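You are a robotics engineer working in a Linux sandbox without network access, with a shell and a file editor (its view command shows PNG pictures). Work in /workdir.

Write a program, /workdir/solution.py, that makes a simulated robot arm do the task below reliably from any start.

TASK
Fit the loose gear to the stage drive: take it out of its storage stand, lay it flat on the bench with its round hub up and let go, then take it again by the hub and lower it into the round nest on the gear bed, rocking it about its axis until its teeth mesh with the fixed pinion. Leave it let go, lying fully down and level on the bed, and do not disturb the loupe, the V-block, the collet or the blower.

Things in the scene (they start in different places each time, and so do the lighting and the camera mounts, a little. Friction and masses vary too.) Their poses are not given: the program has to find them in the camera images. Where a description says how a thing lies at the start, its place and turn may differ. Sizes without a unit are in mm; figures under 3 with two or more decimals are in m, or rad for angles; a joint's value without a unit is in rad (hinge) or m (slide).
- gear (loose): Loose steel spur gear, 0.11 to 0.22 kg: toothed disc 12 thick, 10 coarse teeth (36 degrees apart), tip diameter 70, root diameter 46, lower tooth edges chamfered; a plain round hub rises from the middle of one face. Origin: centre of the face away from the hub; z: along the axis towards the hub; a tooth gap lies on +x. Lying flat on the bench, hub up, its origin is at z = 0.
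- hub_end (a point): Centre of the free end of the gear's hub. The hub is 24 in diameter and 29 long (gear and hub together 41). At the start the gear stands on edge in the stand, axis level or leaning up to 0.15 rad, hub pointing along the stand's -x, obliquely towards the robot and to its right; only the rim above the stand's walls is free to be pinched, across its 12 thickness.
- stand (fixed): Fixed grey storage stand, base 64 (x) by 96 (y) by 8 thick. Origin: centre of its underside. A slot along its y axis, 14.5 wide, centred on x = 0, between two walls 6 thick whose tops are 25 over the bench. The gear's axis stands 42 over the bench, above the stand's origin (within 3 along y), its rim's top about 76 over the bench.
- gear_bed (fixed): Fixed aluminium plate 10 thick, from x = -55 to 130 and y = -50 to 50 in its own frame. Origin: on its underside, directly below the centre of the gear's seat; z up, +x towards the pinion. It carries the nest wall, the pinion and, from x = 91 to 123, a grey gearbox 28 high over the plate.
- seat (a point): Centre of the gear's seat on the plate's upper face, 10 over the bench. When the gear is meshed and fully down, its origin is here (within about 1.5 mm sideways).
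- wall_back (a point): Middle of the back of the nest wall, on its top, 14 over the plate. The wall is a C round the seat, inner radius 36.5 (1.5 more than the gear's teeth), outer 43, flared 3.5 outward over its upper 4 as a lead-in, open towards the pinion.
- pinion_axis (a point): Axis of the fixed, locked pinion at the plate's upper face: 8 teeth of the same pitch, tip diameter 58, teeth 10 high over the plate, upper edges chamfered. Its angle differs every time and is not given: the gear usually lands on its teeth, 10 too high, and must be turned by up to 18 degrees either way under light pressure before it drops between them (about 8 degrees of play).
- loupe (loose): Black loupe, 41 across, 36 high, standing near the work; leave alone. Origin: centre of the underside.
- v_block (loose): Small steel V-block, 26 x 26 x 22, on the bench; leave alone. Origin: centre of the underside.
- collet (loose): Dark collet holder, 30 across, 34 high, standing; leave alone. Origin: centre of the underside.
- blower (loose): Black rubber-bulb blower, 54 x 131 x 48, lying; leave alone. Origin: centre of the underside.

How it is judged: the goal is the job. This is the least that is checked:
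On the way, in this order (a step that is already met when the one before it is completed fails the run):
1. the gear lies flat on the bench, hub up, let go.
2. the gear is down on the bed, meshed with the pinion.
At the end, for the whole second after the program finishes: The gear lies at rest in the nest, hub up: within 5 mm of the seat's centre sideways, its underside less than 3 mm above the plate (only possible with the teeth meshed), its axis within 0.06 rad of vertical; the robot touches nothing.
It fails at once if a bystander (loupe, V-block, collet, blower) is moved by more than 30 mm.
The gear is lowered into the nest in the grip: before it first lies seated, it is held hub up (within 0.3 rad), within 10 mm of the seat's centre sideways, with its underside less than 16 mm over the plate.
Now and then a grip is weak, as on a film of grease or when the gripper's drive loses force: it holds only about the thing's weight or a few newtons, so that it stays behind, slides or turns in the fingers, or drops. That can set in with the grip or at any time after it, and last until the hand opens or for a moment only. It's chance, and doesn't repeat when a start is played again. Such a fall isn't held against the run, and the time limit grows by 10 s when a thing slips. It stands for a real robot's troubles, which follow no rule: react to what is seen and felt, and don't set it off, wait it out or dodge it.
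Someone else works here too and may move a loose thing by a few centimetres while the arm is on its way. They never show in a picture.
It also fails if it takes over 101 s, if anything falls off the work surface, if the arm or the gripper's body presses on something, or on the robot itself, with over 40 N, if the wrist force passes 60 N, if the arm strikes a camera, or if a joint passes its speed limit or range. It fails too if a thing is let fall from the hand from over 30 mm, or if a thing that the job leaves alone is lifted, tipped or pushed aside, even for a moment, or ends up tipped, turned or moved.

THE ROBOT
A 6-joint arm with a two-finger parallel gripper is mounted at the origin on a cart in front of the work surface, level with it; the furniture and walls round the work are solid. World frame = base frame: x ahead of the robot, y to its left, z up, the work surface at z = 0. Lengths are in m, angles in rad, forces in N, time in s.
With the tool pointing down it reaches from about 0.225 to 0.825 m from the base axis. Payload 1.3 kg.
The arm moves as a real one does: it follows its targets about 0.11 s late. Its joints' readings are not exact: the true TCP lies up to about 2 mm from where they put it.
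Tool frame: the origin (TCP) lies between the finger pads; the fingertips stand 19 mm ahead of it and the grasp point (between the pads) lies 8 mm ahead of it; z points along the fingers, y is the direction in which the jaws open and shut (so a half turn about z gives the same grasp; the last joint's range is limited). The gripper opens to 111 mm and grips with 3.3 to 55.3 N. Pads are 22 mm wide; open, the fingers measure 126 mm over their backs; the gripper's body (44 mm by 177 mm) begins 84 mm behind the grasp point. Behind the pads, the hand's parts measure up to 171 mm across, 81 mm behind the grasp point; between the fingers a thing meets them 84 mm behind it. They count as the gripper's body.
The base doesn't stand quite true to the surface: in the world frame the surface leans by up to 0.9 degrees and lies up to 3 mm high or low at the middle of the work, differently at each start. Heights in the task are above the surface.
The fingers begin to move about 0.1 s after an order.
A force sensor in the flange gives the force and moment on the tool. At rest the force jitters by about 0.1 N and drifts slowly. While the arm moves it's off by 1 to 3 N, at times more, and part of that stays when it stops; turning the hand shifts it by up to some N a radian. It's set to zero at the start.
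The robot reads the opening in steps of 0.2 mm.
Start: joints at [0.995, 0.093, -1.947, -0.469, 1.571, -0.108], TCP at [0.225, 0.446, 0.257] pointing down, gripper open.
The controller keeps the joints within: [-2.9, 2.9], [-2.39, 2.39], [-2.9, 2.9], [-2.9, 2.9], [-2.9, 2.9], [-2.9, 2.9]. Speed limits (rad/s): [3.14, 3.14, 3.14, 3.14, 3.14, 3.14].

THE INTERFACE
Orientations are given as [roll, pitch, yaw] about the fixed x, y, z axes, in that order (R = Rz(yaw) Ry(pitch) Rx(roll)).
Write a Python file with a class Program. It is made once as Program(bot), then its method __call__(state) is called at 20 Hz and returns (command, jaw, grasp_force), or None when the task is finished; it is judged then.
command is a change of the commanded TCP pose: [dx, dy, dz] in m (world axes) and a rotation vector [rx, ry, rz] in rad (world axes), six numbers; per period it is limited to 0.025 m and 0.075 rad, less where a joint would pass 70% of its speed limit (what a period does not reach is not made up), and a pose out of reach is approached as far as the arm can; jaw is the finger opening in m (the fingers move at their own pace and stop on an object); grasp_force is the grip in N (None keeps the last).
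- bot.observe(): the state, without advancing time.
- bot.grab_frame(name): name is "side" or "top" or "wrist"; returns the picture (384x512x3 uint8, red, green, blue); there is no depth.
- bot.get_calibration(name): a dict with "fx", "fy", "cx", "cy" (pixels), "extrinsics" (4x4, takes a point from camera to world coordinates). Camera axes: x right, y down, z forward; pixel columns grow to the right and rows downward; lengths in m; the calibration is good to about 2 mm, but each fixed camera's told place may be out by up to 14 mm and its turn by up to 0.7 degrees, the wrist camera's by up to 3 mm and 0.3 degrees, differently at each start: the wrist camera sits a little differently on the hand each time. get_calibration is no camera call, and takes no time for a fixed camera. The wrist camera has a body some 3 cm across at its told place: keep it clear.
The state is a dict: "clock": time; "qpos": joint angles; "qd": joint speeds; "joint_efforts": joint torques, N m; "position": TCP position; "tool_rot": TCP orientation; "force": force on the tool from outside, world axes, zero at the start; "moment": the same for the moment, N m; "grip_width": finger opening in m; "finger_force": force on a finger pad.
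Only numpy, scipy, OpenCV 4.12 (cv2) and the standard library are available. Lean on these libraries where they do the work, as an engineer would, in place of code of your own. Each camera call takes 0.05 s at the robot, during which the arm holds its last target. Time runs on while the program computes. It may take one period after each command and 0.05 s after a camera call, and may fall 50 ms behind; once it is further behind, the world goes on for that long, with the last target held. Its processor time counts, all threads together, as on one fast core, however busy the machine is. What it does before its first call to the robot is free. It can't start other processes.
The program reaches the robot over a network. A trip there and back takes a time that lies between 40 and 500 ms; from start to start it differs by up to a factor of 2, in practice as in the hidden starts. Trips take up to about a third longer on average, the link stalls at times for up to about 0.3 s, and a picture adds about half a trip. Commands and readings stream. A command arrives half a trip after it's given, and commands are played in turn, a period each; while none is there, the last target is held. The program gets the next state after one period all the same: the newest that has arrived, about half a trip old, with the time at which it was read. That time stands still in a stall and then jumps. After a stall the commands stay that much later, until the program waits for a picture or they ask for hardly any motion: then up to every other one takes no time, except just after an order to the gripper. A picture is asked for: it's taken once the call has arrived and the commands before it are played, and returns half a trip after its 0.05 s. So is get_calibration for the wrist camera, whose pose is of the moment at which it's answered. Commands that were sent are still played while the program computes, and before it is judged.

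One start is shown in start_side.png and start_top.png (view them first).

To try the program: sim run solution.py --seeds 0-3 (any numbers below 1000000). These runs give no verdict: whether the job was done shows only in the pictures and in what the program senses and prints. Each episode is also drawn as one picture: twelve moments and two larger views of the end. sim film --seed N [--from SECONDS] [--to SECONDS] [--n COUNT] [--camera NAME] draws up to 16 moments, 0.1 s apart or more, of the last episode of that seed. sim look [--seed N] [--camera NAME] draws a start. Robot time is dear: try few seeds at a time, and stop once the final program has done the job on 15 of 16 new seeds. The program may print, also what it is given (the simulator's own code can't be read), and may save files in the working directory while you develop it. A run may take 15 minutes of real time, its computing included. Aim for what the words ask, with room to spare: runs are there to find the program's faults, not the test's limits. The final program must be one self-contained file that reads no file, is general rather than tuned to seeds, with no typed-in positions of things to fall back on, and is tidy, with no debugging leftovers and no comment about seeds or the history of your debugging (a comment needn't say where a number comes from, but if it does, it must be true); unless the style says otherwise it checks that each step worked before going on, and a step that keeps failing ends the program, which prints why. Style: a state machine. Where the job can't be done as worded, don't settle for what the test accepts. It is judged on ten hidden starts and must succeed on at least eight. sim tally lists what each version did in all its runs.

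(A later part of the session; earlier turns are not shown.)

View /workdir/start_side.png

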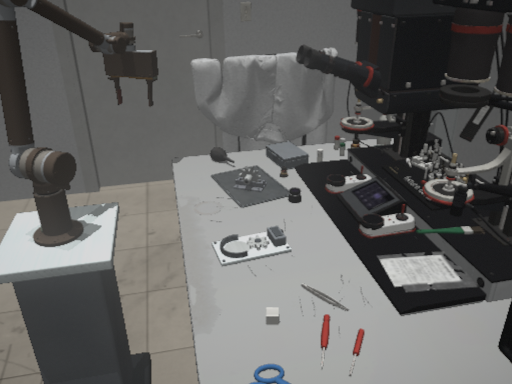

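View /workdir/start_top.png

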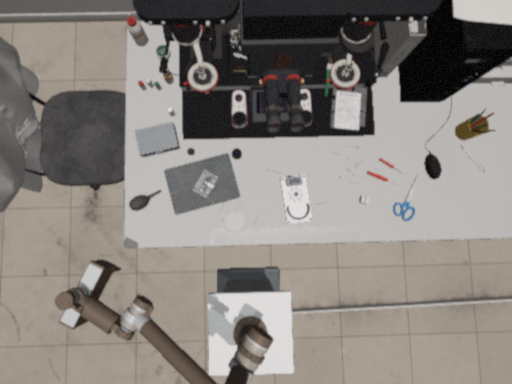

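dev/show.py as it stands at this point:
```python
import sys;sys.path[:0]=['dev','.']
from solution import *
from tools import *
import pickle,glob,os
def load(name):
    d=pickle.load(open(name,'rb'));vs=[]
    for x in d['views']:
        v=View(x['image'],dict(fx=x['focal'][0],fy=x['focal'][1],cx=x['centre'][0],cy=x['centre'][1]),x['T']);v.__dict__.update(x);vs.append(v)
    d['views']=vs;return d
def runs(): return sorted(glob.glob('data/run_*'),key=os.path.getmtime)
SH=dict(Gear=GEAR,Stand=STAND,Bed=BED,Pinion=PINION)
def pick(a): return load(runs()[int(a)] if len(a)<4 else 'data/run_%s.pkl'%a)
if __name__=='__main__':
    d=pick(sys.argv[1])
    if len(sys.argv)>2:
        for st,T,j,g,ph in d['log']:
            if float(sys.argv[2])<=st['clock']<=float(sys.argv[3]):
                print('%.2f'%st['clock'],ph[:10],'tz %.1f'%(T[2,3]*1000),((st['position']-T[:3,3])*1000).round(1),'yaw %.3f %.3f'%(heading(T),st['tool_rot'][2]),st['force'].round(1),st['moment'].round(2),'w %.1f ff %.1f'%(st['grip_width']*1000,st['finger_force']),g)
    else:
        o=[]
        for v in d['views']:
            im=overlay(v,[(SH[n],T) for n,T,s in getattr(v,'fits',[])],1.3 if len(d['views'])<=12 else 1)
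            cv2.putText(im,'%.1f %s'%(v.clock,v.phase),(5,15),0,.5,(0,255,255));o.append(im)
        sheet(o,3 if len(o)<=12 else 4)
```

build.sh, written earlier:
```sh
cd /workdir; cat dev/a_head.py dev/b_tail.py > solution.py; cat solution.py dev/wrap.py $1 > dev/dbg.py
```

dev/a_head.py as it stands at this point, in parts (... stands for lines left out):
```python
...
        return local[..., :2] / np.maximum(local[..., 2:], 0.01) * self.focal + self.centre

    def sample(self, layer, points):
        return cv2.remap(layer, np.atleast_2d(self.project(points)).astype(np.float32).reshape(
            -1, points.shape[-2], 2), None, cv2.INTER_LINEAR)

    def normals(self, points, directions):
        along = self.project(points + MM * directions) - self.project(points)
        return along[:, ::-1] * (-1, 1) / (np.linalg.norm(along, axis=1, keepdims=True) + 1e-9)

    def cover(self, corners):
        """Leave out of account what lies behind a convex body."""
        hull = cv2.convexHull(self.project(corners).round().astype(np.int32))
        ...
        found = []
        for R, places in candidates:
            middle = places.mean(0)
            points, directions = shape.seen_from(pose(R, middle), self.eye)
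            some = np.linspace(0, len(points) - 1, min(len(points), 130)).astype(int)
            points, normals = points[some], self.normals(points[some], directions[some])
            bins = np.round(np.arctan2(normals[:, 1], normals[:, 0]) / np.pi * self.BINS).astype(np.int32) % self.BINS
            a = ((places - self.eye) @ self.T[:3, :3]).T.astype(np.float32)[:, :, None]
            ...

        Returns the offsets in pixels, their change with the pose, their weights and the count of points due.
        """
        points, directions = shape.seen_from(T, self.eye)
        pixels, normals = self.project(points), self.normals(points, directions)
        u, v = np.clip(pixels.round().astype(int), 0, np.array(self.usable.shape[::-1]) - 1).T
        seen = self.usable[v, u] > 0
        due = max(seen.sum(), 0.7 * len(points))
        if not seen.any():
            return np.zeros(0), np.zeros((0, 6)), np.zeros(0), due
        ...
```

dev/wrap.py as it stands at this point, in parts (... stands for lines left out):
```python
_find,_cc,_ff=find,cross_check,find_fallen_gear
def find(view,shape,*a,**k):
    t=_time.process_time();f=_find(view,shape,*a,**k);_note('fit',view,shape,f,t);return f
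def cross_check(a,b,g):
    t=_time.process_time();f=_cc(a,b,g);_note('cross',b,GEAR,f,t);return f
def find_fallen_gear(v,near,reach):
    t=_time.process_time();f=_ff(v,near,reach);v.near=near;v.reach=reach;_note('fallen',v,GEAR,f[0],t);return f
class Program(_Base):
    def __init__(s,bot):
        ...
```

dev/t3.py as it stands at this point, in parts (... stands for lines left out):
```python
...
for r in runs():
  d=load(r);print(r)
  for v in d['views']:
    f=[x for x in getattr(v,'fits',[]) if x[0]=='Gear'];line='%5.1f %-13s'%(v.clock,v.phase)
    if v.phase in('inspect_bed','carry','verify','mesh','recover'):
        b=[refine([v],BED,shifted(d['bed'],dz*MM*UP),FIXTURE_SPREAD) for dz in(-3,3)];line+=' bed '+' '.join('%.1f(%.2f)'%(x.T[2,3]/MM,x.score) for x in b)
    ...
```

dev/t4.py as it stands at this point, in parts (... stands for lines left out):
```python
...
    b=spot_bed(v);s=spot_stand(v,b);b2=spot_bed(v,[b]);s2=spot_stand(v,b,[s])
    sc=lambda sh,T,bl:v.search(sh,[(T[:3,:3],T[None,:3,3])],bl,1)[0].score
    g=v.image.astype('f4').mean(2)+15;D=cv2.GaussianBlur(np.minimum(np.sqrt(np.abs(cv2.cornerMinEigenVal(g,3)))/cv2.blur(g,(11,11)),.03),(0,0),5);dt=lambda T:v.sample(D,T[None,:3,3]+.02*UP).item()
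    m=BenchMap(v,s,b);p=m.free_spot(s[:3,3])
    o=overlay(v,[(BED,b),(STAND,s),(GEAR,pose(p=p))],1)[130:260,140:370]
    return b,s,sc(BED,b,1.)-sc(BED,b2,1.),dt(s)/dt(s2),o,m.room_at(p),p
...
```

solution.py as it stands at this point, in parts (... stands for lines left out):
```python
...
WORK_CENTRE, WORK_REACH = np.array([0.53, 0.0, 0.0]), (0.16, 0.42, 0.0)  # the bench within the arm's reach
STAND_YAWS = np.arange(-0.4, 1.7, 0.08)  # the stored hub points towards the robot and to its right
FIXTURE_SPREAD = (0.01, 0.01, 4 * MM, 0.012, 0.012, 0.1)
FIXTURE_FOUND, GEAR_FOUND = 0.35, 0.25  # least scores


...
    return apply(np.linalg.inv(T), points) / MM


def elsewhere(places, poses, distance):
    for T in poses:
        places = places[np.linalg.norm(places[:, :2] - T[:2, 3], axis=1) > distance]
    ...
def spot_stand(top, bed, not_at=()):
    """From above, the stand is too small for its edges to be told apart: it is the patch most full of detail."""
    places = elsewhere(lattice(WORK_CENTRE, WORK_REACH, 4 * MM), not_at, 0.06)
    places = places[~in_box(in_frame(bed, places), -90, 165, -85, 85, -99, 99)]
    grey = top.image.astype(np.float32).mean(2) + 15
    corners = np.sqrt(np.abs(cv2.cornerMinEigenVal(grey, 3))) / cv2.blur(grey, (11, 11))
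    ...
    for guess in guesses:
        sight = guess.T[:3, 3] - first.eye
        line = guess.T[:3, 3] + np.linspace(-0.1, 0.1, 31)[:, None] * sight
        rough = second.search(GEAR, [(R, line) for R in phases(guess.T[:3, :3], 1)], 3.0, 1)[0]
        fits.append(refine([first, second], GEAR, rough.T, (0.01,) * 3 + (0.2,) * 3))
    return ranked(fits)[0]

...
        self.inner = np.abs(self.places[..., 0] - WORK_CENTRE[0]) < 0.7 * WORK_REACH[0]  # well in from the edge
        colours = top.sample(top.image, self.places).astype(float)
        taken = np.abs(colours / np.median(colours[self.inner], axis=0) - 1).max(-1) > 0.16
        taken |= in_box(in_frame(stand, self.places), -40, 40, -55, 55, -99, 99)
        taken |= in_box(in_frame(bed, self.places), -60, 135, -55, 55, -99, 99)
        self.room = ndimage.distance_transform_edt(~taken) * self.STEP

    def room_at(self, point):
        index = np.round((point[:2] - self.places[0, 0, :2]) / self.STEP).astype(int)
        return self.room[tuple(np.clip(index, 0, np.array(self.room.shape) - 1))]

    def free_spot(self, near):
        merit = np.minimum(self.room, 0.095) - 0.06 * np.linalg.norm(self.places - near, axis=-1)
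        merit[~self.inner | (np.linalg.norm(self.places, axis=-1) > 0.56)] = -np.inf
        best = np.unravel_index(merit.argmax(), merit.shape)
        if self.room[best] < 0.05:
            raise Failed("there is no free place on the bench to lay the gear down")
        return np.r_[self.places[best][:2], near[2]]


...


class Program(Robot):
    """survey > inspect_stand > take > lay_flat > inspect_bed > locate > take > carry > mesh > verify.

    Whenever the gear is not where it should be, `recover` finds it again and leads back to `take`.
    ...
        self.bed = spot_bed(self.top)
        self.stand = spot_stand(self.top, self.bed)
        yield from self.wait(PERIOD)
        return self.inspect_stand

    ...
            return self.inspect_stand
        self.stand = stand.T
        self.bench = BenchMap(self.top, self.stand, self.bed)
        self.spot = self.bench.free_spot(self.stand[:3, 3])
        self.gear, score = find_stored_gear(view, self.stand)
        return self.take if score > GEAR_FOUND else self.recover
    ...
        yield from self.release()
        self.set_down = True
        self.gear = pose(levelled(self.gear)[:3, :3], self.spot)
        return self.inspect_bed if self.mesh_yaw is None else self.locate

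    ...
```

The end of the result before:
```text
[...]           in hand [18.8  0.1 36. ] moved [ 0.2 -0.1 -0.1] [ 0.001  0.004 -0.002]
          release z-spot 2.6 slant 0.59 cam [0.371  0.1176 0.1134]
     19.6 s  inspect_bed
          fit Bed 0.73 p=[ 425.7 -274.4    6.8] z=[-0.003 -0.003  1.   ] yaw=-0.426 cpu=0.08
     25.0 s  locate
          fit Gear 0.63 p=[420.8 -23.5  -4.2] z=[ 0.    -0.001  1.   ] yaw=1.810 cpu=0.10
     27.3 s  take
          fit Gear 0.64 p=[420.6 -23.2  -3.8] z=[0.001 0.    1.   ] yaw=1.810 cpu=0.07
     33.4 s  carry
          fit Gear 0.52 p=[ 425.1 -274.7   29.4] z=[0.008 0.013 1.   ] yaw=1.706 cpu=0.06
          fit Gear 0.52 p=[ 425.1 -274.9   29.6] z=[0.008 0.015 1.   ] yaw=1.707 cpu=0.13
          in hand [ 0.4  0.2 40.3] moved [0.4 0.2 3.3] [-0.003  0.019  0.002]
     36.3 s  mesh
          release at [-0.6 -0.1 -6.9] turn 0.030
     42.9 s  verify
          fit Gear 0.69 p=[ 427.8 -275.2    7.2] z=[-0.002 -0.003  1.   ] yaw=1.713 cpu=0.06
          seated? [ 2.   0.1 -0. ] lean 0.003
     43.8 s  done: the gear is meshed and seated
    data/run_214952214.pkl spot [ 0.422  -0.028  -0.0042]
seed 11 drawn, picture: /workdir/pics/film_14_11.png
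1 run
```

```bash
cd /workdir; python3 dev/show.py 214911222; python3 dev/show.py 214952214 37 42.5 | awk 'NR%5==0'| cut -c1-120; sim film --seed 10 --from 31.8 --to 34 --n 12 --camera side
```

View /workdir/data/m.png

View /workdir/pics/film_11_8.png

```text
37.26 mesh tz 65.0 [0.  0.5 0. ] yaw -1.995 -1.994 [ 0.3  4.  -1.3] [-0.05  0.02  0.  ] w 23.4 ff 20.8 50.0
37.52 mesh tz 64.3 [-0.2  0.   0.7] yaw -1.980 -1.995 [ 0.3  3.9 -1.2] [-0.04  0.03 -0.  ] w 23.4 ff 20.8 50.0
37.76 mesh tz 62.5 [-0.2 -0.1  2.5] yaw -1.973 -1.990 [ 0.3  3.9 -0.8] [-0.05  0.02 -0.01] w 23.4 ff 20.8 50.0
38.01 mesh tz 60.8 [-0.  -0.2  2.4] yaw -2.010 -1.965 [ 0.2  3.9 -0.8] [-0.06  0.01 -0.  ] w 23.4 ff 20.8 50.0
38.27 mesh tz 59.0 [-0.2  0.   2.2] yaw -2.018 -1.999 [ 0.2  4.2 -1.5] [-0.05  0.04 -0.01] w 23.4 ff 20.8 50.0
38.51 mesh tz 57.3 [-0.2 -0.   2.3] yaw -1.980 -2.026 [ 0.3  4.1 -0.8] [-0.04  0.01 -0.  ] w 23.4 ff 20.8 50.0
38.77 mesh tz 55.5 [-0.2 -0.   2.2] yaw -1.973 -1.992 [ 0.2  3.8 -0.7] [-0.05  0.02 -0.01] w 23.4 ff 20.8 50.0
39.00 mesh tz 53.8 [-0.2 -0.   2.4] yaw -2.010 -1.965 [ 0.4  3.7 -0.8] [-0.05  0.02  0.  ] w 23.4 ff 20.8 50.0
39.27 mesh tz 52.0 [-0.2 -0.   2.3] yaw -2.018 -1.998 [ 0.5  3.7 -0.7] [-0.03  0.02 -0.01] w 23.4 ff 20.8 50.0
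39.43 mesh tz 50.3 [-0.2  0.   2.9] yaw -1.980 -2.023 [ 0.3  4.1 -1. ] [-0.05  0.03 -0.  ] w 23.4 ff 20.8 50.0
39.75 mesh tz 48.5 [-0.2  0.   2.5] yaw -1.973 -1.996 [ 0.1  4.2 -1.1] [-0.03  0.01 -0.01] w 23.4 ff 20.8 50.0
39.99 mesh tz 46.8 [-0.2 -0.   2.6] yaw -2.010 -1.965 [ 0.4  4.  -0.7] [-0.06  0.03 -0.  ] w 23.4 ff 20.8 50.0
40.23 mesh tz 45.0 [-0.1 -0.1  2.7] yaw -2.018 -1.992 [ 0.6  4.2 -0.4] [-0.04  0.04  0.  ] w 23.4 ff 20.8 50.0
40.52 mesh tz 45.3 [ 0.7 -0.7  1.5] yaw -1.980 -2.026 [0.8 4.  2.1] [-0.06  0.01 -0.01] w 23.4 ff 20.8 50.0
40.75 mesh tz 44.3 [ 0.4 -0.4  1.6] yaw -1.973 -2.000 [0.4 3.9 2. ] [-0.01  0.03  0.01] w 23.4 ff 20.8 50.0
41.01 mesh tz 43.5 [ 0.2 -0.3  1.5] yaw -2.010 -1.966 [0.9 3.7 2.4] [-0.07 -0.03 -0.01] w 23.4 ff 20.8 50.0
41.26 mesh tz 42.7 [-0.  -0.1  1.6] yaw -2.018 -1.995 [1.  3.4 2.4] [-0.08 -0.07  0.  ] w 23.4 ff 20.8 50.0
41.51 mesh tz 41.1 [-0.5  0.4  1.6] yaw -1.980 -2.026 [0.4 3.7 2.1] [-0.02  0.02  0.  ] w 23.4 ff 20.8 50.0
41.76 mesh tz 40.2 [-0.6  0.3  1.1] yaw -1.969 -1.996 [0.3 3.8 2.2] [-0.01  0.08 -0.  ] w 23.4 ff 20.8 50.0
42.02 mesh tz 41.7 [-0.5  0.2 -1.6] yaw -2.004 -1.965 [-0.3  4.1  2.3] [-0.01  0.09  0.01] w 23.4 ff 20.8 8.0
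42.27 mesh tz 41.7 [-0.5  0.2 -1.7] yaw -2.004 -1.990 [0.9 3.9 1. ] [-0.06 -0.01 -0.01] w 23.8 ff 8.0 8.0
picture: /workdir/pics/part_0_10.png
```

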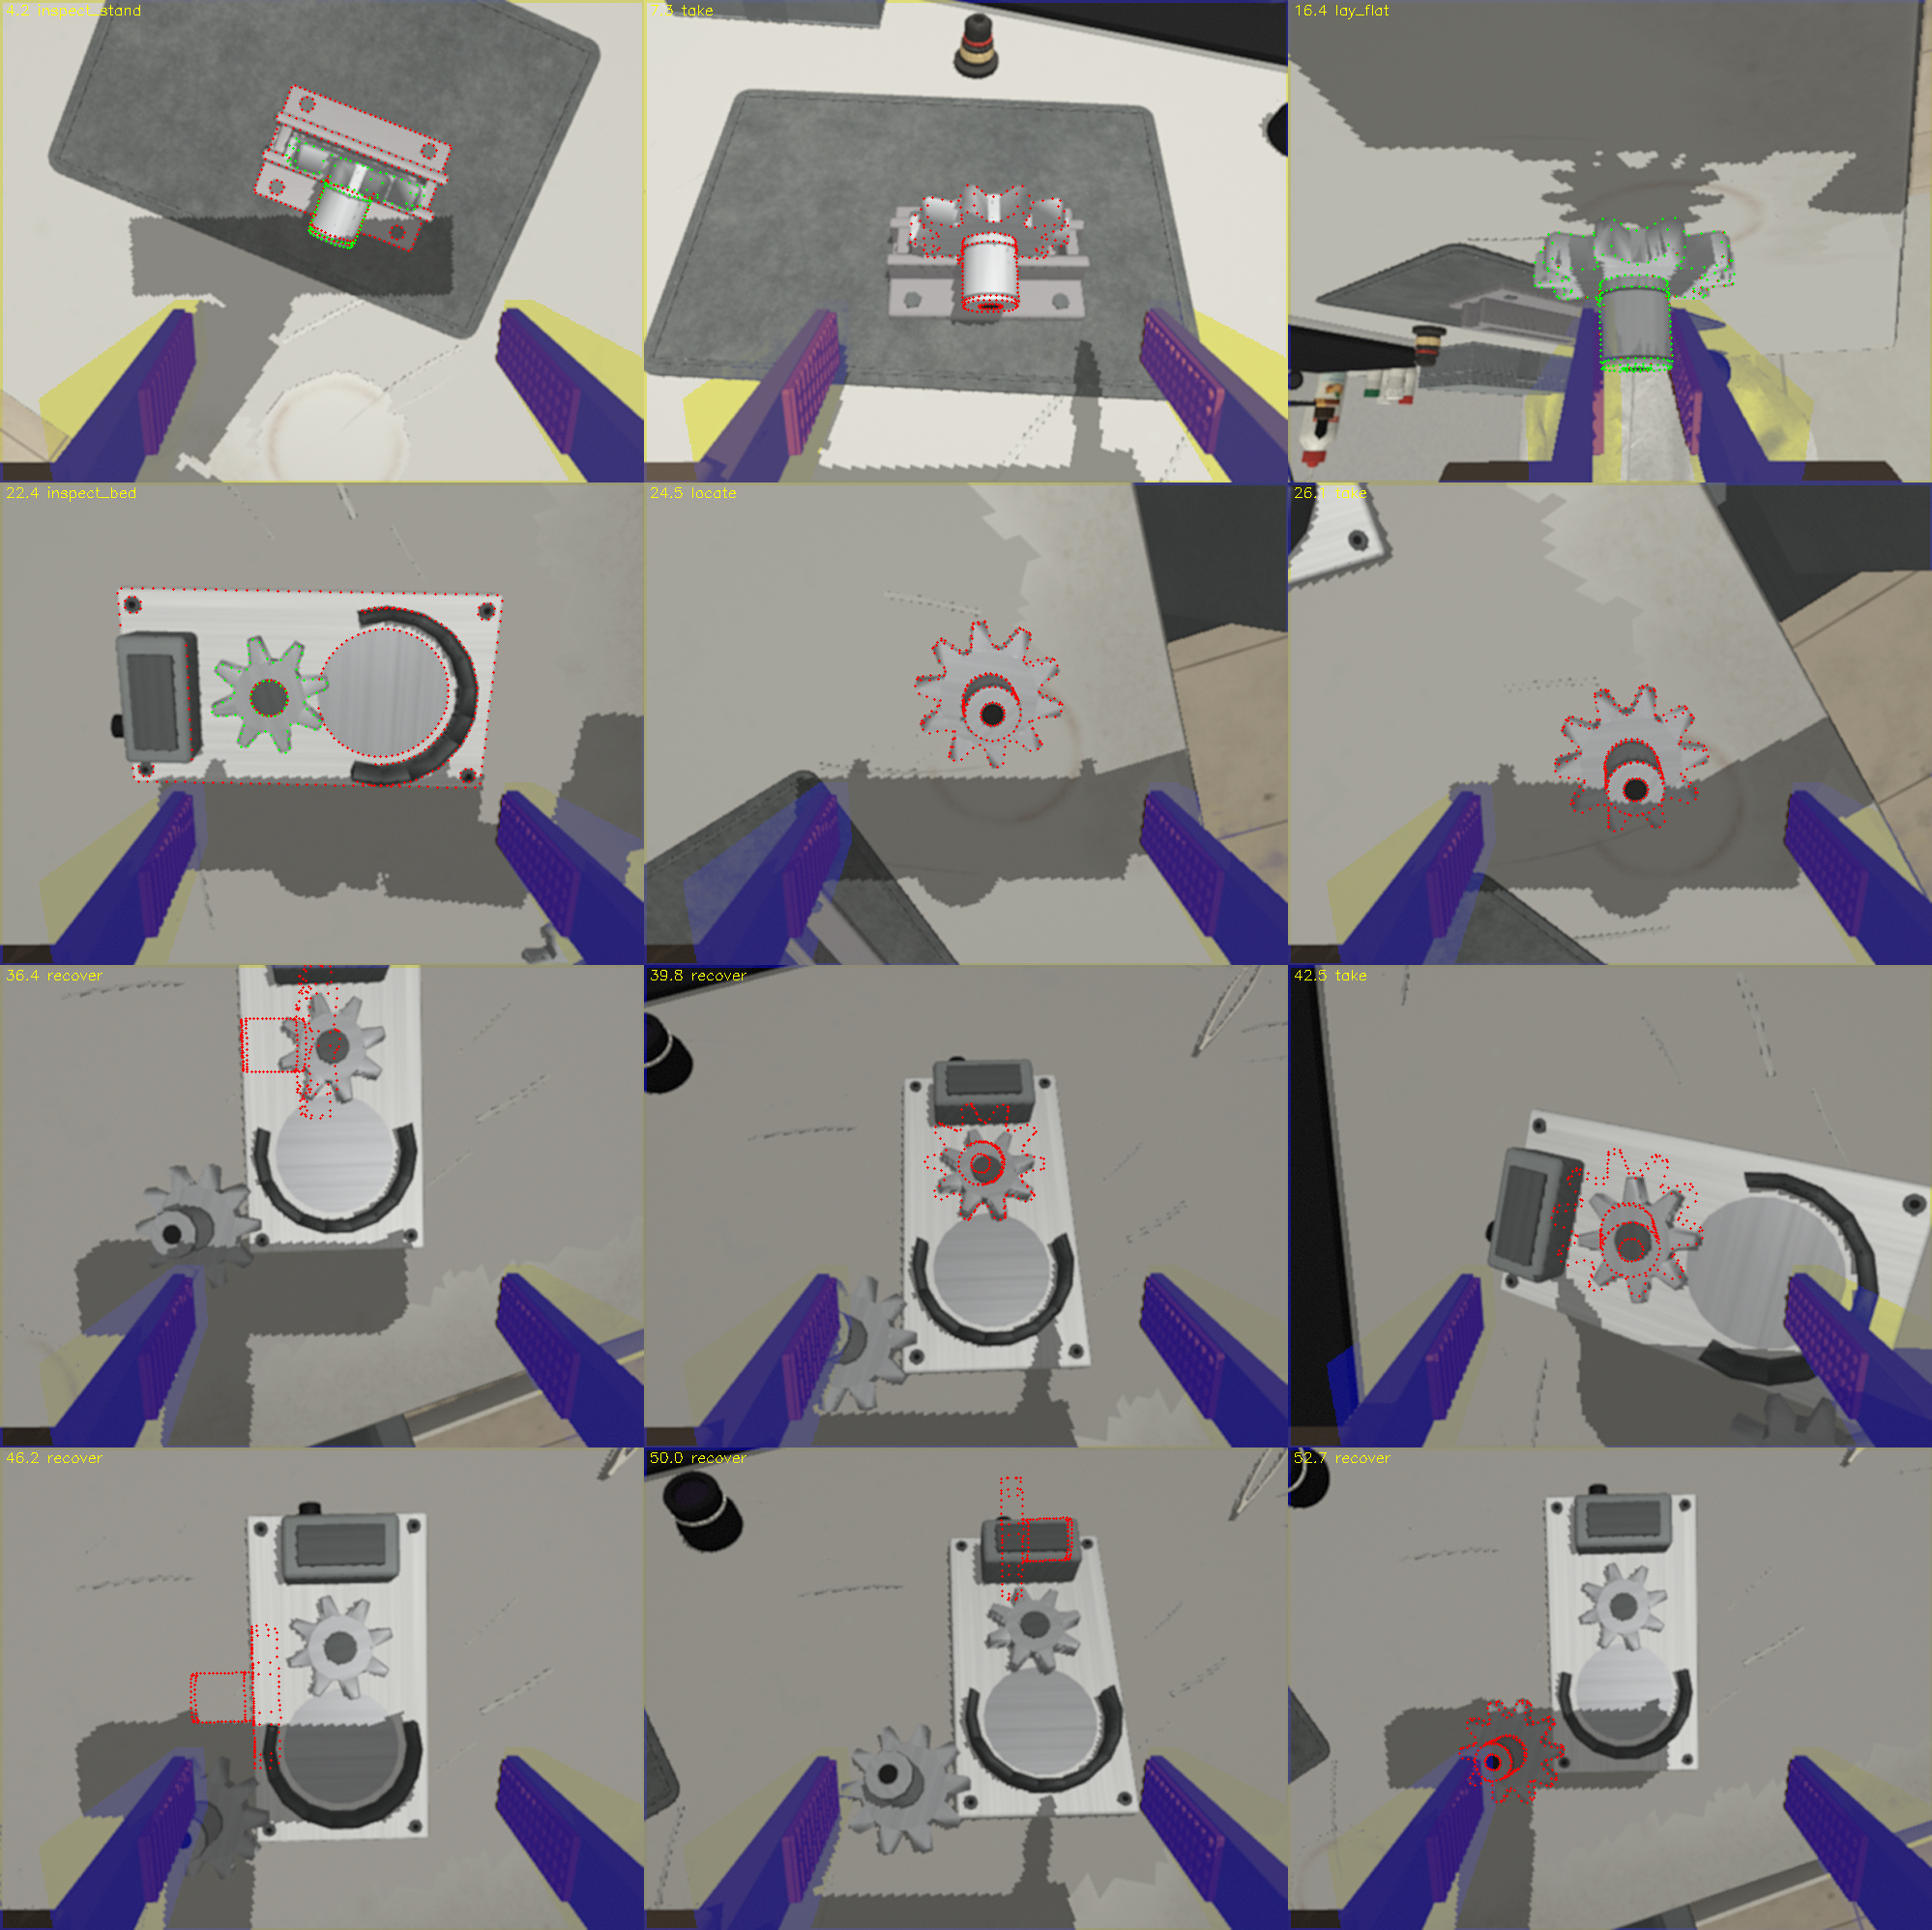

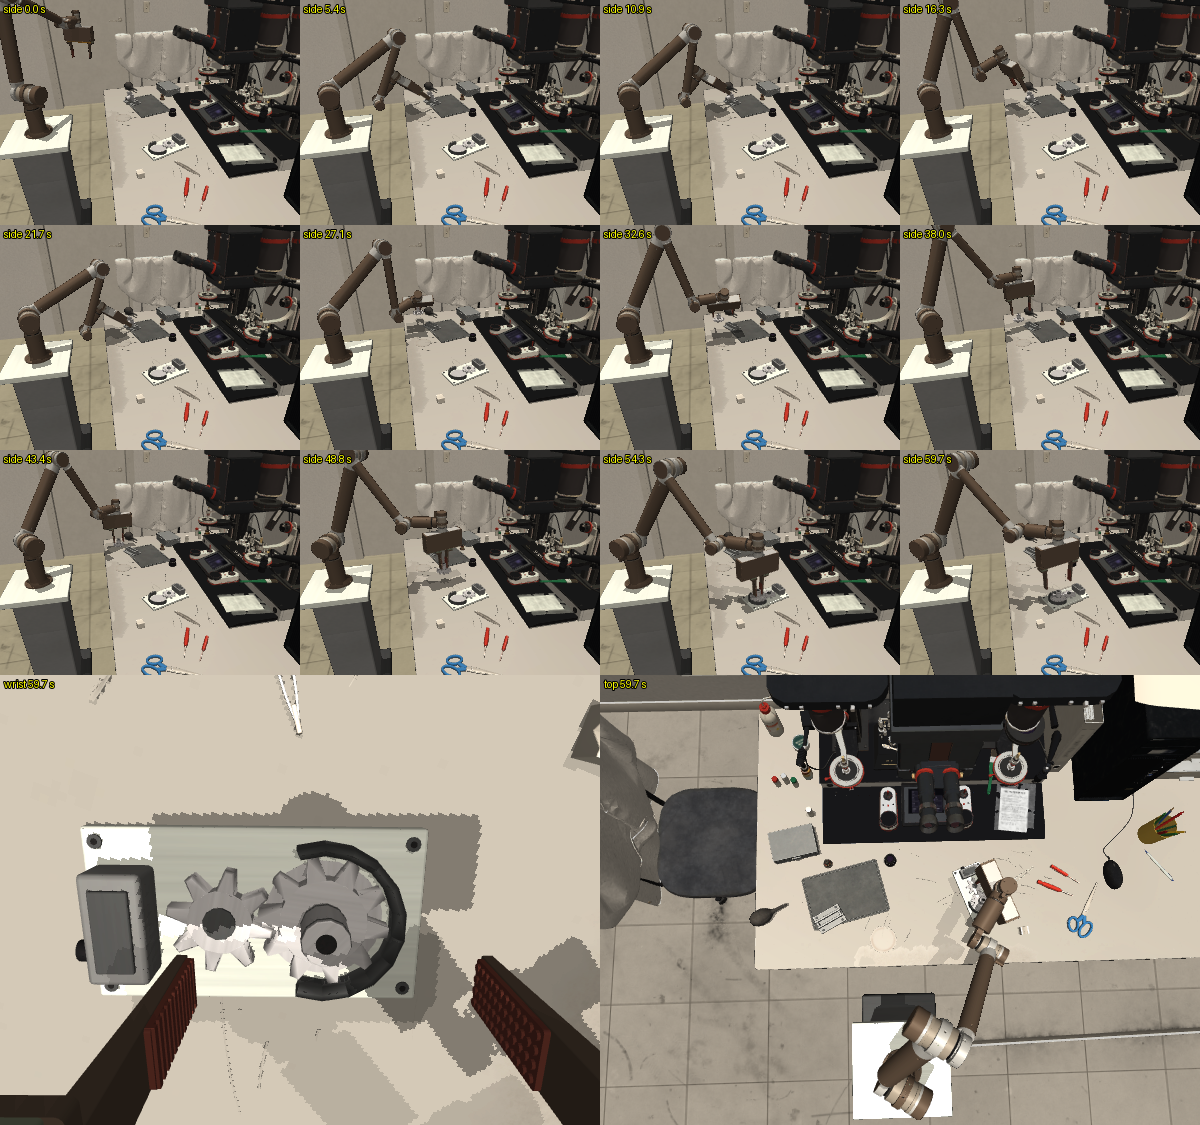

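```bash
cd /workdir; python3 dev/show.py 214952214 31.5 36 | awk 'NR%4==0'| cut -c1-120; python3 - <<'E'
s=open('/workdir/dev/a_head.py').read()
i=s.index("    def normals(self");j=s.index("    def cover(self")
s=s[:i]+'''    def edges_of(self, shape, T):
        """A shape's visible edge points, with their pixels and normals, thinned out where they crowd."""
        points, directions = shape.seen_from(T, self.eye)
        pixels = self.project(points)
        along = self.project(points + MM * directions) - pixels
        length, per_mm = np.linalg.norm(along, axis=1), self.focal[0] * MM / np.linalg.norm(T[:3, 3] - self.eye)
        cells = np.floor(pixels / (1.6 * per_mm)) @ (1, 10000)
        keep = np.flatnonzero(length > 0.35 * per_mm)
        keep = np.sort(keep[np.unique(cells[keep], return_index=True)[1]])
        return points[keep], pixels[keep], along[keep, ::-1] * (-1, 1) / length[keep, None]

'''+s[j:]
s=s.replace('''            points, directions = shape.seen_from(pose(R, middle), self.eye)
''','''            points, _, normals = self.edges_of(shape, pose(R, middle))
''').replace("points[some], self.normals(points[some], directions[some])","points[some], normals[some]")
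s=s.replace('''        points, directions = shape.seen_from(T, self.eye)
        pixels, normals = self.project(points), self.normals(points, directions)
''','''        points, pixels, normals = self.edges_of(shape, T)
''').replace("due = max(seen.sum(), 0.7 * len(points))","due = max(seen.sum(), 0.7 * len(points), 1)")
s=s.replace('''        return cv2.remap(layer, np.atleast_2d(self.project(points)).astype(np.float32).reshape(
            -1, points.shape[-2], 2), None, cv2.INTER_LINEAR)''','''        pixels = self.project(points).astype(np.float32).reshape(-1, points.shape[-2], 2)
        return cv2.remap(layer, pixels, None, cv2.INTER_LINEAR)''')
open('/workdir/dev/a_head.py','w').write(s)

s=open('/workdir/dev/b_tail.py').read()
i=s.index("def find_fallen_gear");j=s.index("def cross_check")
s=s[:i]+'''def find_fallen_gear(view, near, reach, stand, bed):
    """Likely poses of the gear within `reach` of a point on the bench, best first.

    On the open bench it can only lie flat, on rim and hub, or on its hub's end. By a fixture it can lie any way.
    """
    places = lattice(near, (reach, reach, 0), 3.5 * MM)
    places = places[np.linalg.norm(places - near, axis=1) < reach]
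    propped = on_stand(stand, places, 25) | on_bed(bed, places, 35)
    candidates = []
    for group, tilts in ((places[~propped], (0, 2.2, np.pi)),
                         (places[propped] + 0.01 * UP, (*np.linspace(0, 2.42, 12), np.pi))):
        for tilt in tilts if len(group) else ():
            for yaw in np.linspace(0, 2 * np.pi, max(1, round(26 * np.sin(tilt))), endpoint=False):
                R = rot("z", yaw) @ rot("y", tilt)
                candidates += [(turned, group - lowest_point(R) * UP) for turned in phases(R, 3)]
    return ranked(refine([view], GEAR, rough.T, FALLEN_SPREAD) for rough in view.search(GEAR, candidates, 2.5, 40))


'''+s[j:]
s=s.replace("rough.T, (0.01,) * 3 + (0.2,) * 3))","rough.T, FALLEN_SPREAD))").replace("[(R, line) for R in phases(guess.T[:3, :3], 1)]","[(guess.T[:3, :3], line)]")
s=s.replace("FIXTURE_FOUND, GEAR","FALLEN_SPREAD = (0.01, 0.01, 0.01, 0.2, 0.2, 0.2)\nFIXTURE_FOUND, GEAR")
s=s.replace('''def elsewhere(''','''def on_stand(stand, points, margin):
    """Which points are over the stand, or within `margin` mm of it."""
    return (np.abs(in_frame(stand, points)[..., :2]) < np.array([32, 48]) + margin).all(-1)


def on_bed(bed, points, margin):
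    return (np.abs(in_frame(bed, points)[..., :2] - (37.5, 0)) < np.array([92.5, 50]) + margin).all(-1)


def elsewhere(''')
s=s.replace("places[~in_box(in_frame(bed, places), -90, 165, -85, 85, -99, 99)]","places[~on_bed(bed, places, 35)]")
s=s.replace('''        taken |= in_box(in_frame(stand, self.places), -40, 40, -55, 55, -99, 99)
        taken |= in_box(in_frame(bed, self.places), -60, 135, -55, 55, -99, 99)
''','''        taken |= on_stand(stand, self.places, 8) | on_bed(bed, self.places, 5)
''')
s=s.replace('''    def free_spot(self, near):
        merit = np.minimum(self.room, 0.095) - 0.06 * np.linalg.norm(self.places - near, axis=-1)
''','''    def free_spot(self, start, end):
        """A roomy place on the way from one point to another."""
        way = np.linalg.norm(self.places - start, axis=-1) + 0.7 * np.linalg.norm(self.places - end, axis=-1)
        merit = np.minimum(self.room, 0.095) - 0.1 * way
''').replace("np.r_[self.places[best][:2], near[2]]","np.r_[self.places[best][:2], start[2]]").replace("self.bench.free_spot(self.stand[:3, 3])","self.bench.free_spot(self.stand[:3, 3], self.bed[:3, 3])")
open('/workdir/dev/b_tail.py','w').write(s)
s=open('/workdir/dev/wrap.py').read()
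s=s.replace("def find_fallen_gear(v,near,reach):","def find_fallen_gear(v,near,reach,*a):").replace("_ff(v,near,reach)","_ff(v,near,reach,*a)")
open('/workdir/dev/wrap.py','w').write(s)
E
sed -i 's/m.free_spot(s\[:3,3\])/m.free_spot(s[:3,3],b[:3,3])/' dev/t4.py
sh dev/build.sh
cat > dev/t5.py <<'E'
import sys;sys.path[:0]=['dev','.']
from show import *
from multiprocessing import Pool
import time
def one(r):
  d=load(r);out=[r]
  for i,v in enumerate(d['views']):
    f=[x for x in getattr(v,'fits',[]) if x[0]=='Gear'];line='%5.1f %-13s'%(v.clock,v.phase)
    T=max(f,key=lambda x:x[2])[1] if f else None
    if v.phase=='inspect_stand':
        s=find(v,STAND,[(rot('z',a),lattice(d['stand'][:3,3]*(1,1,0)+(.02,.01,0),(.066,.066,0),.003)) for a in STAND_YAWS],FIXTURE_SPREAD)
        s2=find(v,STAND,[(rot('z',a),lattice(d['stand'][:3,3]*(1,1,0)+(-.04,-.1,0),(.066,.05,0),.003)) for a in STAND_YAWS],FIXTURE_SPREAD)
        line+=' stand %.2f false %.2f stored %.2f'%(s.score,s2.score,find_stored_gear(v,s.T).score)
    elif v.phase in('take','locate','verify'): g=find_gear_near(v,T,.05 if lean(T)<.1 else .008);line+=' near %.2f'%g.score
    elif v.phase in('carry','lay_flat') and hasattr(v,'in_hand'):
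        g=find_held_gear(v,v.tool,v.in_hand);line+=' held %.2f %s'%(g.score,np.round(separation(g.T,v.tool@v.in_hand),3))
    if v.phase in('recover','inspect_bed','inspect_stand'):
        near=getattr(v,'near',None)
        if near is None: near=np.r_[(T if T is not None else d['bed'])[:2,3]+.01,0]
        t=time.time();g=find_fallen_gear(v,near,.12,d['stand'],d['bed']);line+=' fallen %.1fs '%(time.time()-t)+' '.join('%.2f@%s/%.2f'%(x.score,(x.T[:3,3]*1000).round().astype(int),lean(x.T)) for x in g[:3])
    out.append(line)
  return '\n'.join(out)
with Pool(4) as P: print('\n'.join(P.map(one,runs()[int(sys.argv[1]):])))
E
export OMP_NUM_THREADS=1 OPENBLAS_NUM_THREADS=1; python3 dev/t5.py 1; python3 dev/t4.py
```

```text
31.69 take tz 33.2 [-0.1  0.   0.1] yaw -1.895 -1.895 [0.1 3.9 0.3] [-0.02 -0.01 -0.  ] w 34.7 ff 0.0 8.0
31.88 take tz 33.2 [-0.1 -0.   0.1] yaw -1.895 -1.895 [0.4 3.9 0.5] [-0.03 -0.02 -0.01] w 23.8 ff 8.0 8.0
32.09 take tz 33.2 [-0.1 -0.   0.1] yaw -1.895 -1.895 [0.3 3.9 0.5] [-0.04 -0.03  0.01] w 23.8 ff 8.0 50.0
32.30 take tz 33.2 [-0.1 -0.   0.1] yaw -1.895 -1.895 [0.1 4.  0.7] [-0.04 -0.02  0.  ] w 23.4 ff 20.8 50.0
32.50 take tz 33.2 [-0.1 -0.   0.1] yaw -1.895 -1.895 [0.3 3.7 0.6] [-0.05 -0.03 -0.  ] w 23.4 ff 20.8 50.0
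32.66 take tz 41.3 [-0.1 -0.  -7.9] yaw -1.895 -1.895 [0.4 3.9 0.7] [-0.04 -0.02  0.02] w 23.4 ff 20.8 50.0
32.90 take tz 59.0 [ -0.3   0.  -25.7] yaw -1.895 -1.895 [1.8 3.9 0.8] [-0.08 -0.24 -0.  ] w 23.4 ff 20.8 50.0
33.09 take tz 76.8 [ -4.3  -0.1 -34.3] yaw -1.895 -1.897 [-0.3  3.6 -1.5] [-0.03 -0.01  0.01] w 23.4 ff 20.8 50.0
33.29 take tz 84.8 [ -4.9  -0.  -24.2] yaw -1.895 -1.897 [ 0.6  3.7 -1.8] [-0.01 -0.03  0.  ] w 23.4 ff 20.8 50.0
33.50 carry tz 84.9 [-4.8 11.4 -8.1] yaw -1.899 -1.897 [ 0.2  4.4 -1.3] [-0.03  0.03 -0.  ] w 23.4 ff 20.8 50.0
33.68 carry tz 85.0 [-2.8 41.  -2.1] yaw -1.911 -1.895 [ 0.2  4.  -1.4] [-0.02  0.01 -0.  ] w 23.4 ff 20.8 50.0
33.88 carry tz 85.1 [-1.7 68.5 -0.5] yaw -1.929 -1.896 [ 0.4  3.6 -1.5] [-0.03  0.02  0.01] w 23.4 ff 20.8 50.0
34.09 carry tz 85.3 [-0.5 80.2  2.8] yaw -1.948 -1.912 [ 0.6  3.5 -1.3] [-0.01  0.01  0.02] w 23.4 ff 20.8 50.0
34.29 carry tz 85.5 [-0.3 82.5  3.4] yaw -1.967 -1.931 [ 0.1  4.2 -1. ] [-0.03  0.01  0.01] w 23.4 ff 20.8 50.0
34.49 carry tz 85.6 [-0.1 74.   3.6] yaw -1.984 -1.951 [-0.3  4.1 -0.9] [-0.02  0.01  0.01] w 23.4 ff 20.8 50.0
34.67 carry tz 85.7 [-0.4 57.1  3.7] yaw -1.994 -1.969 [-0.2  4.7 -1.6] [-0.05  0.01 -0.01] w 23.4 ff 20.8 50.0
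34.73 carry tz 84.1 [-0.8 52.6  5.4] yaw -1.997 -1.974 [ 0.5  4.9 -2. ] [-0.04  0.01  0.  ] w 23.4 ff 20.8 50.0
35.08 carry tz 69.7 [-1.1 10.6 17.2] yaw -1.997 -1.994 [-0.1  4.7 -1. ] [ 0.02  0.05 -0.01] w 23.4 ff 20.8 50.0
35.27 carry tz 69.7 [ 2.7  5.6 16.5] yaw -1.997 -1.989 [ 0.3  4.5 -0.8] [-0.04 -0.   -0.  ] w 23.4 ff 20.8 50.0
35.48 carry tz 69.7 [-0.5 -5.   6.5] yaw -1.997 -2.002 [-0.6  2.2 -1.2] [-0.24  0.13  0.01] w 23.4 ff 20.8 50.0
35.70 carry tz 69.7 [ 0.2 -2.3  0.9] yaw -1.997 -2.001 [ 0.7  4.1 -1.1] [-0.03  0.    0.01] w 23.4 ff 20.8 50.0
35.88 carry tz 69.7 [-0.7 -1.9  0.4] yaw -1.997 -2.000 [ 0.6  3.8 -1.1] [-0.04  0.01 -0.01] w 23.4 ff 20.8 50.0
data/run_21407334.pkl
  4.1 inspect_stand stand 0.63 false 0.16 stored 0.36 fallen 1.9s 0.41@[540 100  46]/1.77 0.40@[540 100  46]/1.76 0.36@[561 106  45]/1.76
  6.9 take          near 0.36
 15.8 lay_flat      held 0.47 [0.005 0.06 ]
 24.0 inspect_bed   fallen 3.8s 0.35@[610 -81  52]/1.33 0.32@[611 -81  50]/1.31 0.31@[602 -58  49]/1.32
 26.0 locate        near 0.72
 27.6 take          near 0.73
 34.8 carry         held 0.54 [0.004 0.024]
 42.1 verify        near 0.69
data/run_21407363.pkl
  4.4 inspect_stand stand 0.62 false 0.14 stored 0.40 fallen 1.8s 0.43@[565 218  44]/1.76 0.40@[564 218  42]/1.82 0.39@[565 218  41]/1.73
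  6.8 take          near 0.44
 15.2 lay_flat      held 0.44 [0.004 0.012]
 23.9 inspect_bed   fallen 3.5s 0.30@[ 563 -134   44]/1.40 0.27@[ 563 -123   42]/1.54 0.26@[ 562 -134   43]/1.53
 25.8 locate        near 0.64
 27.3 take          near 0.66
 34.9 carry         held 0.56 [0.003 0.014]
 41.8 verify        near 0.68
data/run_21411615.pkl
  4.6 inspect_stand stand 0.66 false 0.17 stored 0.41 fallen 2.1s 0.47@[621 159  48]/1.76 0.42@[621 159  48]/1.76 0.41@[639 197  43]/1.31
  7.2 take          near 0.45
 16.4 lay_flat      held 0.56 [0.003 0.058]
 25.6 inspect_bed   fallen 3.6s 0.25@[ 512 -187   42]/1.18 0.25@[ 595 -220   42]/1.54 0.25@[ 628 -191   41]/1.78
 27.7 locate        near 0.68
 29.8 take          near 0.72
 38.1 carry         held 0.61 [0.002 0.02 ]
 44.8 verify        near 0.70
 48.6 recover       fallen 3.3s 0.61@[ 518 -207   15]/0.03 0.57@[ 520 -210    5]/0.04 0.44@[ 517 -211   15]/0.09
 52.3 recover       fallen 3.5s 0.64@[ 520 -209   12]/0.01 0.63@[ 521 -209   11]/0.02 0.56@[ 520 -208   12]/0.04
 55.5 take          near 0.69
 62.4 carry         held 0.60 [0.002 0.018]
 82.7 verify        near 0.68
data/run_214580308.pkl
  5.1 inspect_stand stand 0.67 false 0.19 stored 0.41 fallen 2.1s 0.52@[562 134  47]/1.75 0.40@[562 133  42]/1.72 0.37@[573 152  42]/1.56
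  8.9 take          near 0.34
 17.7 lay_flat      held 0.45 [0.005 0.059]
 26.9 inspect_bed   fallen 3.8s 0.35@[ 524 -205   50]/1.38 0.35@[ 524 -205   50]/1.38 0.34@[ 524 -205   50]/1.39
 29.0 locate        near 0.67
 30.9 take          near 0.64
 38.8 carry         held 0.57 [0.002 0.014]
 47.0 verify        near 0.61
data/run_214583606.pkl
  4.5 inspect_stand stand 0.68 false 0.16 stored 0.41 fallen 1.8s 0.42@[568 174  47]/1.78 0.37@[569 173  47]/1.74 0.35@[567 174  48]/1.82
  7.0 take          near 0.40
 16.0 lay_flat      held 0.53 [0.008 0.515]
 25.6 inspect_bed   fallen 3.4s 0.38@[ 497 -242   45]/1.34 0.37@[ 496 -242   48]/1.34 0.35@[ 504 -217   47]/1.34
 28.1 locate        near 0.67
 29.9 take          near 0.69
 38.1 carry         held 0.52 [0.    0.006]
 51.0 verify        near 0.65
data/run_214583710.pkl
  4.2 inspect_stand stand 0.70 false 0.15 stored 0.48 fallen 2.1s 0.44@[500 210  45]/1.78 0.43@[500 210  44]/1.81 0.42@[496 213  48]/1.76
  6.9 take          near 0.42
 15.2 lay_flat      held 0.46 [0.006 0.032]
 23.6 inspect_bed   fallen 3.7s 0.34@[ 454 -358   43]/1.65 0.32@[ 513 -305   45]/1.90 0.29@[ 453 -359   41]/1.60
 26.5 locate        near 0.66
 28.0 take          near 0.68
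 35.8 carry         held 0.58 [0.001 0.006]
 51.6 verify        near 0.62
data/run_214801346.pkl
  3.6 inspect_stand stand 0.69 false 0.26 stored 0.49 fallen 2.1s 0.46@[494 230  45]/1.77 0.43@[491 231  39]/1.81 0.43@[491 231  45]/1.81
  6.0 take          near 0.45
 14.1 recover       fallen 2.1s 0.50@[491 233  44]/1.75 0.43@[490 229  32]/1.59 0.40@[494 234  47]/1.83
 17.6 recover       fallen 2.2s 0.42@[491 232  41]/1.74 0.39@[494 232  46]/2.19 0.38@[491 232  40]/1.69
 19.0 take          near 0.43
 27.7 lay_flat      held 0.57 [0.002 0.026]
 35.2 inspect_bed   fallen 3.4s 0.28@[ 570 -245   42]/1.13 0.26@[ 548 -332   41]/1.51 0.25@[ 634 -224   44]/1.91
 39.2 locate        near 0.74
 40.7 take          near 0.70
 50.9 carry         held 0.58 [0.002 0.007]
 58.2 verify        near 0.68
data/run_214858031.pkl
  3.6 inspect_stand stand 0.66 false 0.20 stored 0.44 fallen 1.8s 0.42@[520 230  42]/1.65 0.38@[520 230  42]/1.62 0.38@[522 231  48]/1.76
  6.7 take          near 0.43
 16.6 recover       fallen 1.4s 0.70@[522 141   1]/0.01 0.70@[522 141   1]/0.01 0.38@[519 141  30]/2.97
 19.9 recover       fallen 1.7s 0.63@[522 141   2]/0.01 0.62@[522 141   2]/0.02 0.39@[525 192  43]/2.16
 23.2 take          near 0.66
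 30.4 lay_flat      held 0.53 [0.    0.001]
 36.3 inspect_bed   fallen 3.3s 0.36@[ 562 -189   45]/1.86 0.26@[ 540 -225   43]/1.55 0.25@[ 541 -225   41]/1.48
 38.8 locate        near 0.70
 40.4 take          near 0.68
 48.1 carry         held 0.54 [0.002 0.006]
 55.1 verify        near 0.62
data/run_214911222.pkl
  4.2 inspect_stand stand 0.67 false 0.24 stored 0.47 fallen 1.8s 0.52@[553 144  48]/1.75 0.41@[552 149  47]/1.75 0.39@[553 145  46]/1.88
  7.3 take          near 0.46
 16.4 lay_flat      held 0.49 [0.003 0.012]
 22.4 inspect_bed   fallen 3.2s 0.36@[ 554 -219   50]/1.35 0.35@[ 554 -218   50]/1.35 0.35@[ 554 -219   50]/1.35
 24.5 locate        near 0.71
 26.1 take          near 0.73
 36.4 recover       fallen 3.1s 0.66@[477 -91   7]/0.16 0.66@[477 -91   8]/0.16 0.66@[477 -91   8]/0.16
 39.8 recover       fallen 2.9s 0.32@[ 590 -184   46]/1.55 0.30@[ 590 -184   45]/1.54 0.30@[ 579 -216   47]/1.70
 42.5 take          near 0.16
 46.2 recover       fallen 2.8s 0.31@[ 599 -187   45]/1.57 0.29@[ 578 -156   46]/1.69 0.29@[ 583 -158   47]/1.69
 50.0 recover       fallen 1.7s 0.32@[ 580 -214   45]/1.70 0.32@[ 580 -214   45]/1.70 0.31@[ 558 -178   38]/1.20
 52.7 recover       fallen 2.4s 0.38@[ 556 -205   48]/1.39 0.38@[ 556 -205   48]/1.39 0.38@[ 556 -205   48]/1.39
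data/run_214952214.pkl
  3.5 inspect_stand stand 0.62 false 0.19 stored 0.55 fallen 2.0s 0.59@[554 232  42]/1.75 0.56@[554 232  42]/1.75 0.56@[554 232  43]/1.76
  5.8 take          near 0.50
 14.0 lay_flat      held 0.50 [0.012 0.349]
 15.6 lay_flat      held 0.44 [0.    0.003]
 25.0 inspect_bed   fallen 3.4s 0.28@[ 336 -296   49]/1.71 0.27@[ 496 -327   45]/1.76 0.27@[ 531 -302   44]/1.92
 27.3 locate        near 0.64
 28.7 take          near 0.63
 36.3 carry         held 0.58 [0.003 0.02 ]
 43.8 verify        near 0.69
0 [0.2216 0.2288 0.2296 0.2328 0.2502 0.2512] [1.0489 1.0551 1.0766 1.102  1.1092 1.1108 1.1286 1.1297 1.1308 1.1362] 1.2120710092518308
[ 0.415  -0.3    -0.5     0.4491] [ 0.615  -0.075   0.4     0.6532]
[0.462  0.06   0.64   0.4944] [0.642  0.284  0.64   0.6548]
[0.0769 0.0855 0.0885 0.0885 0.0899 0.0902 0.0912 0.0923] [ 0.422 -0.084  0.   ] [0.558 0.076 0.   ]
```

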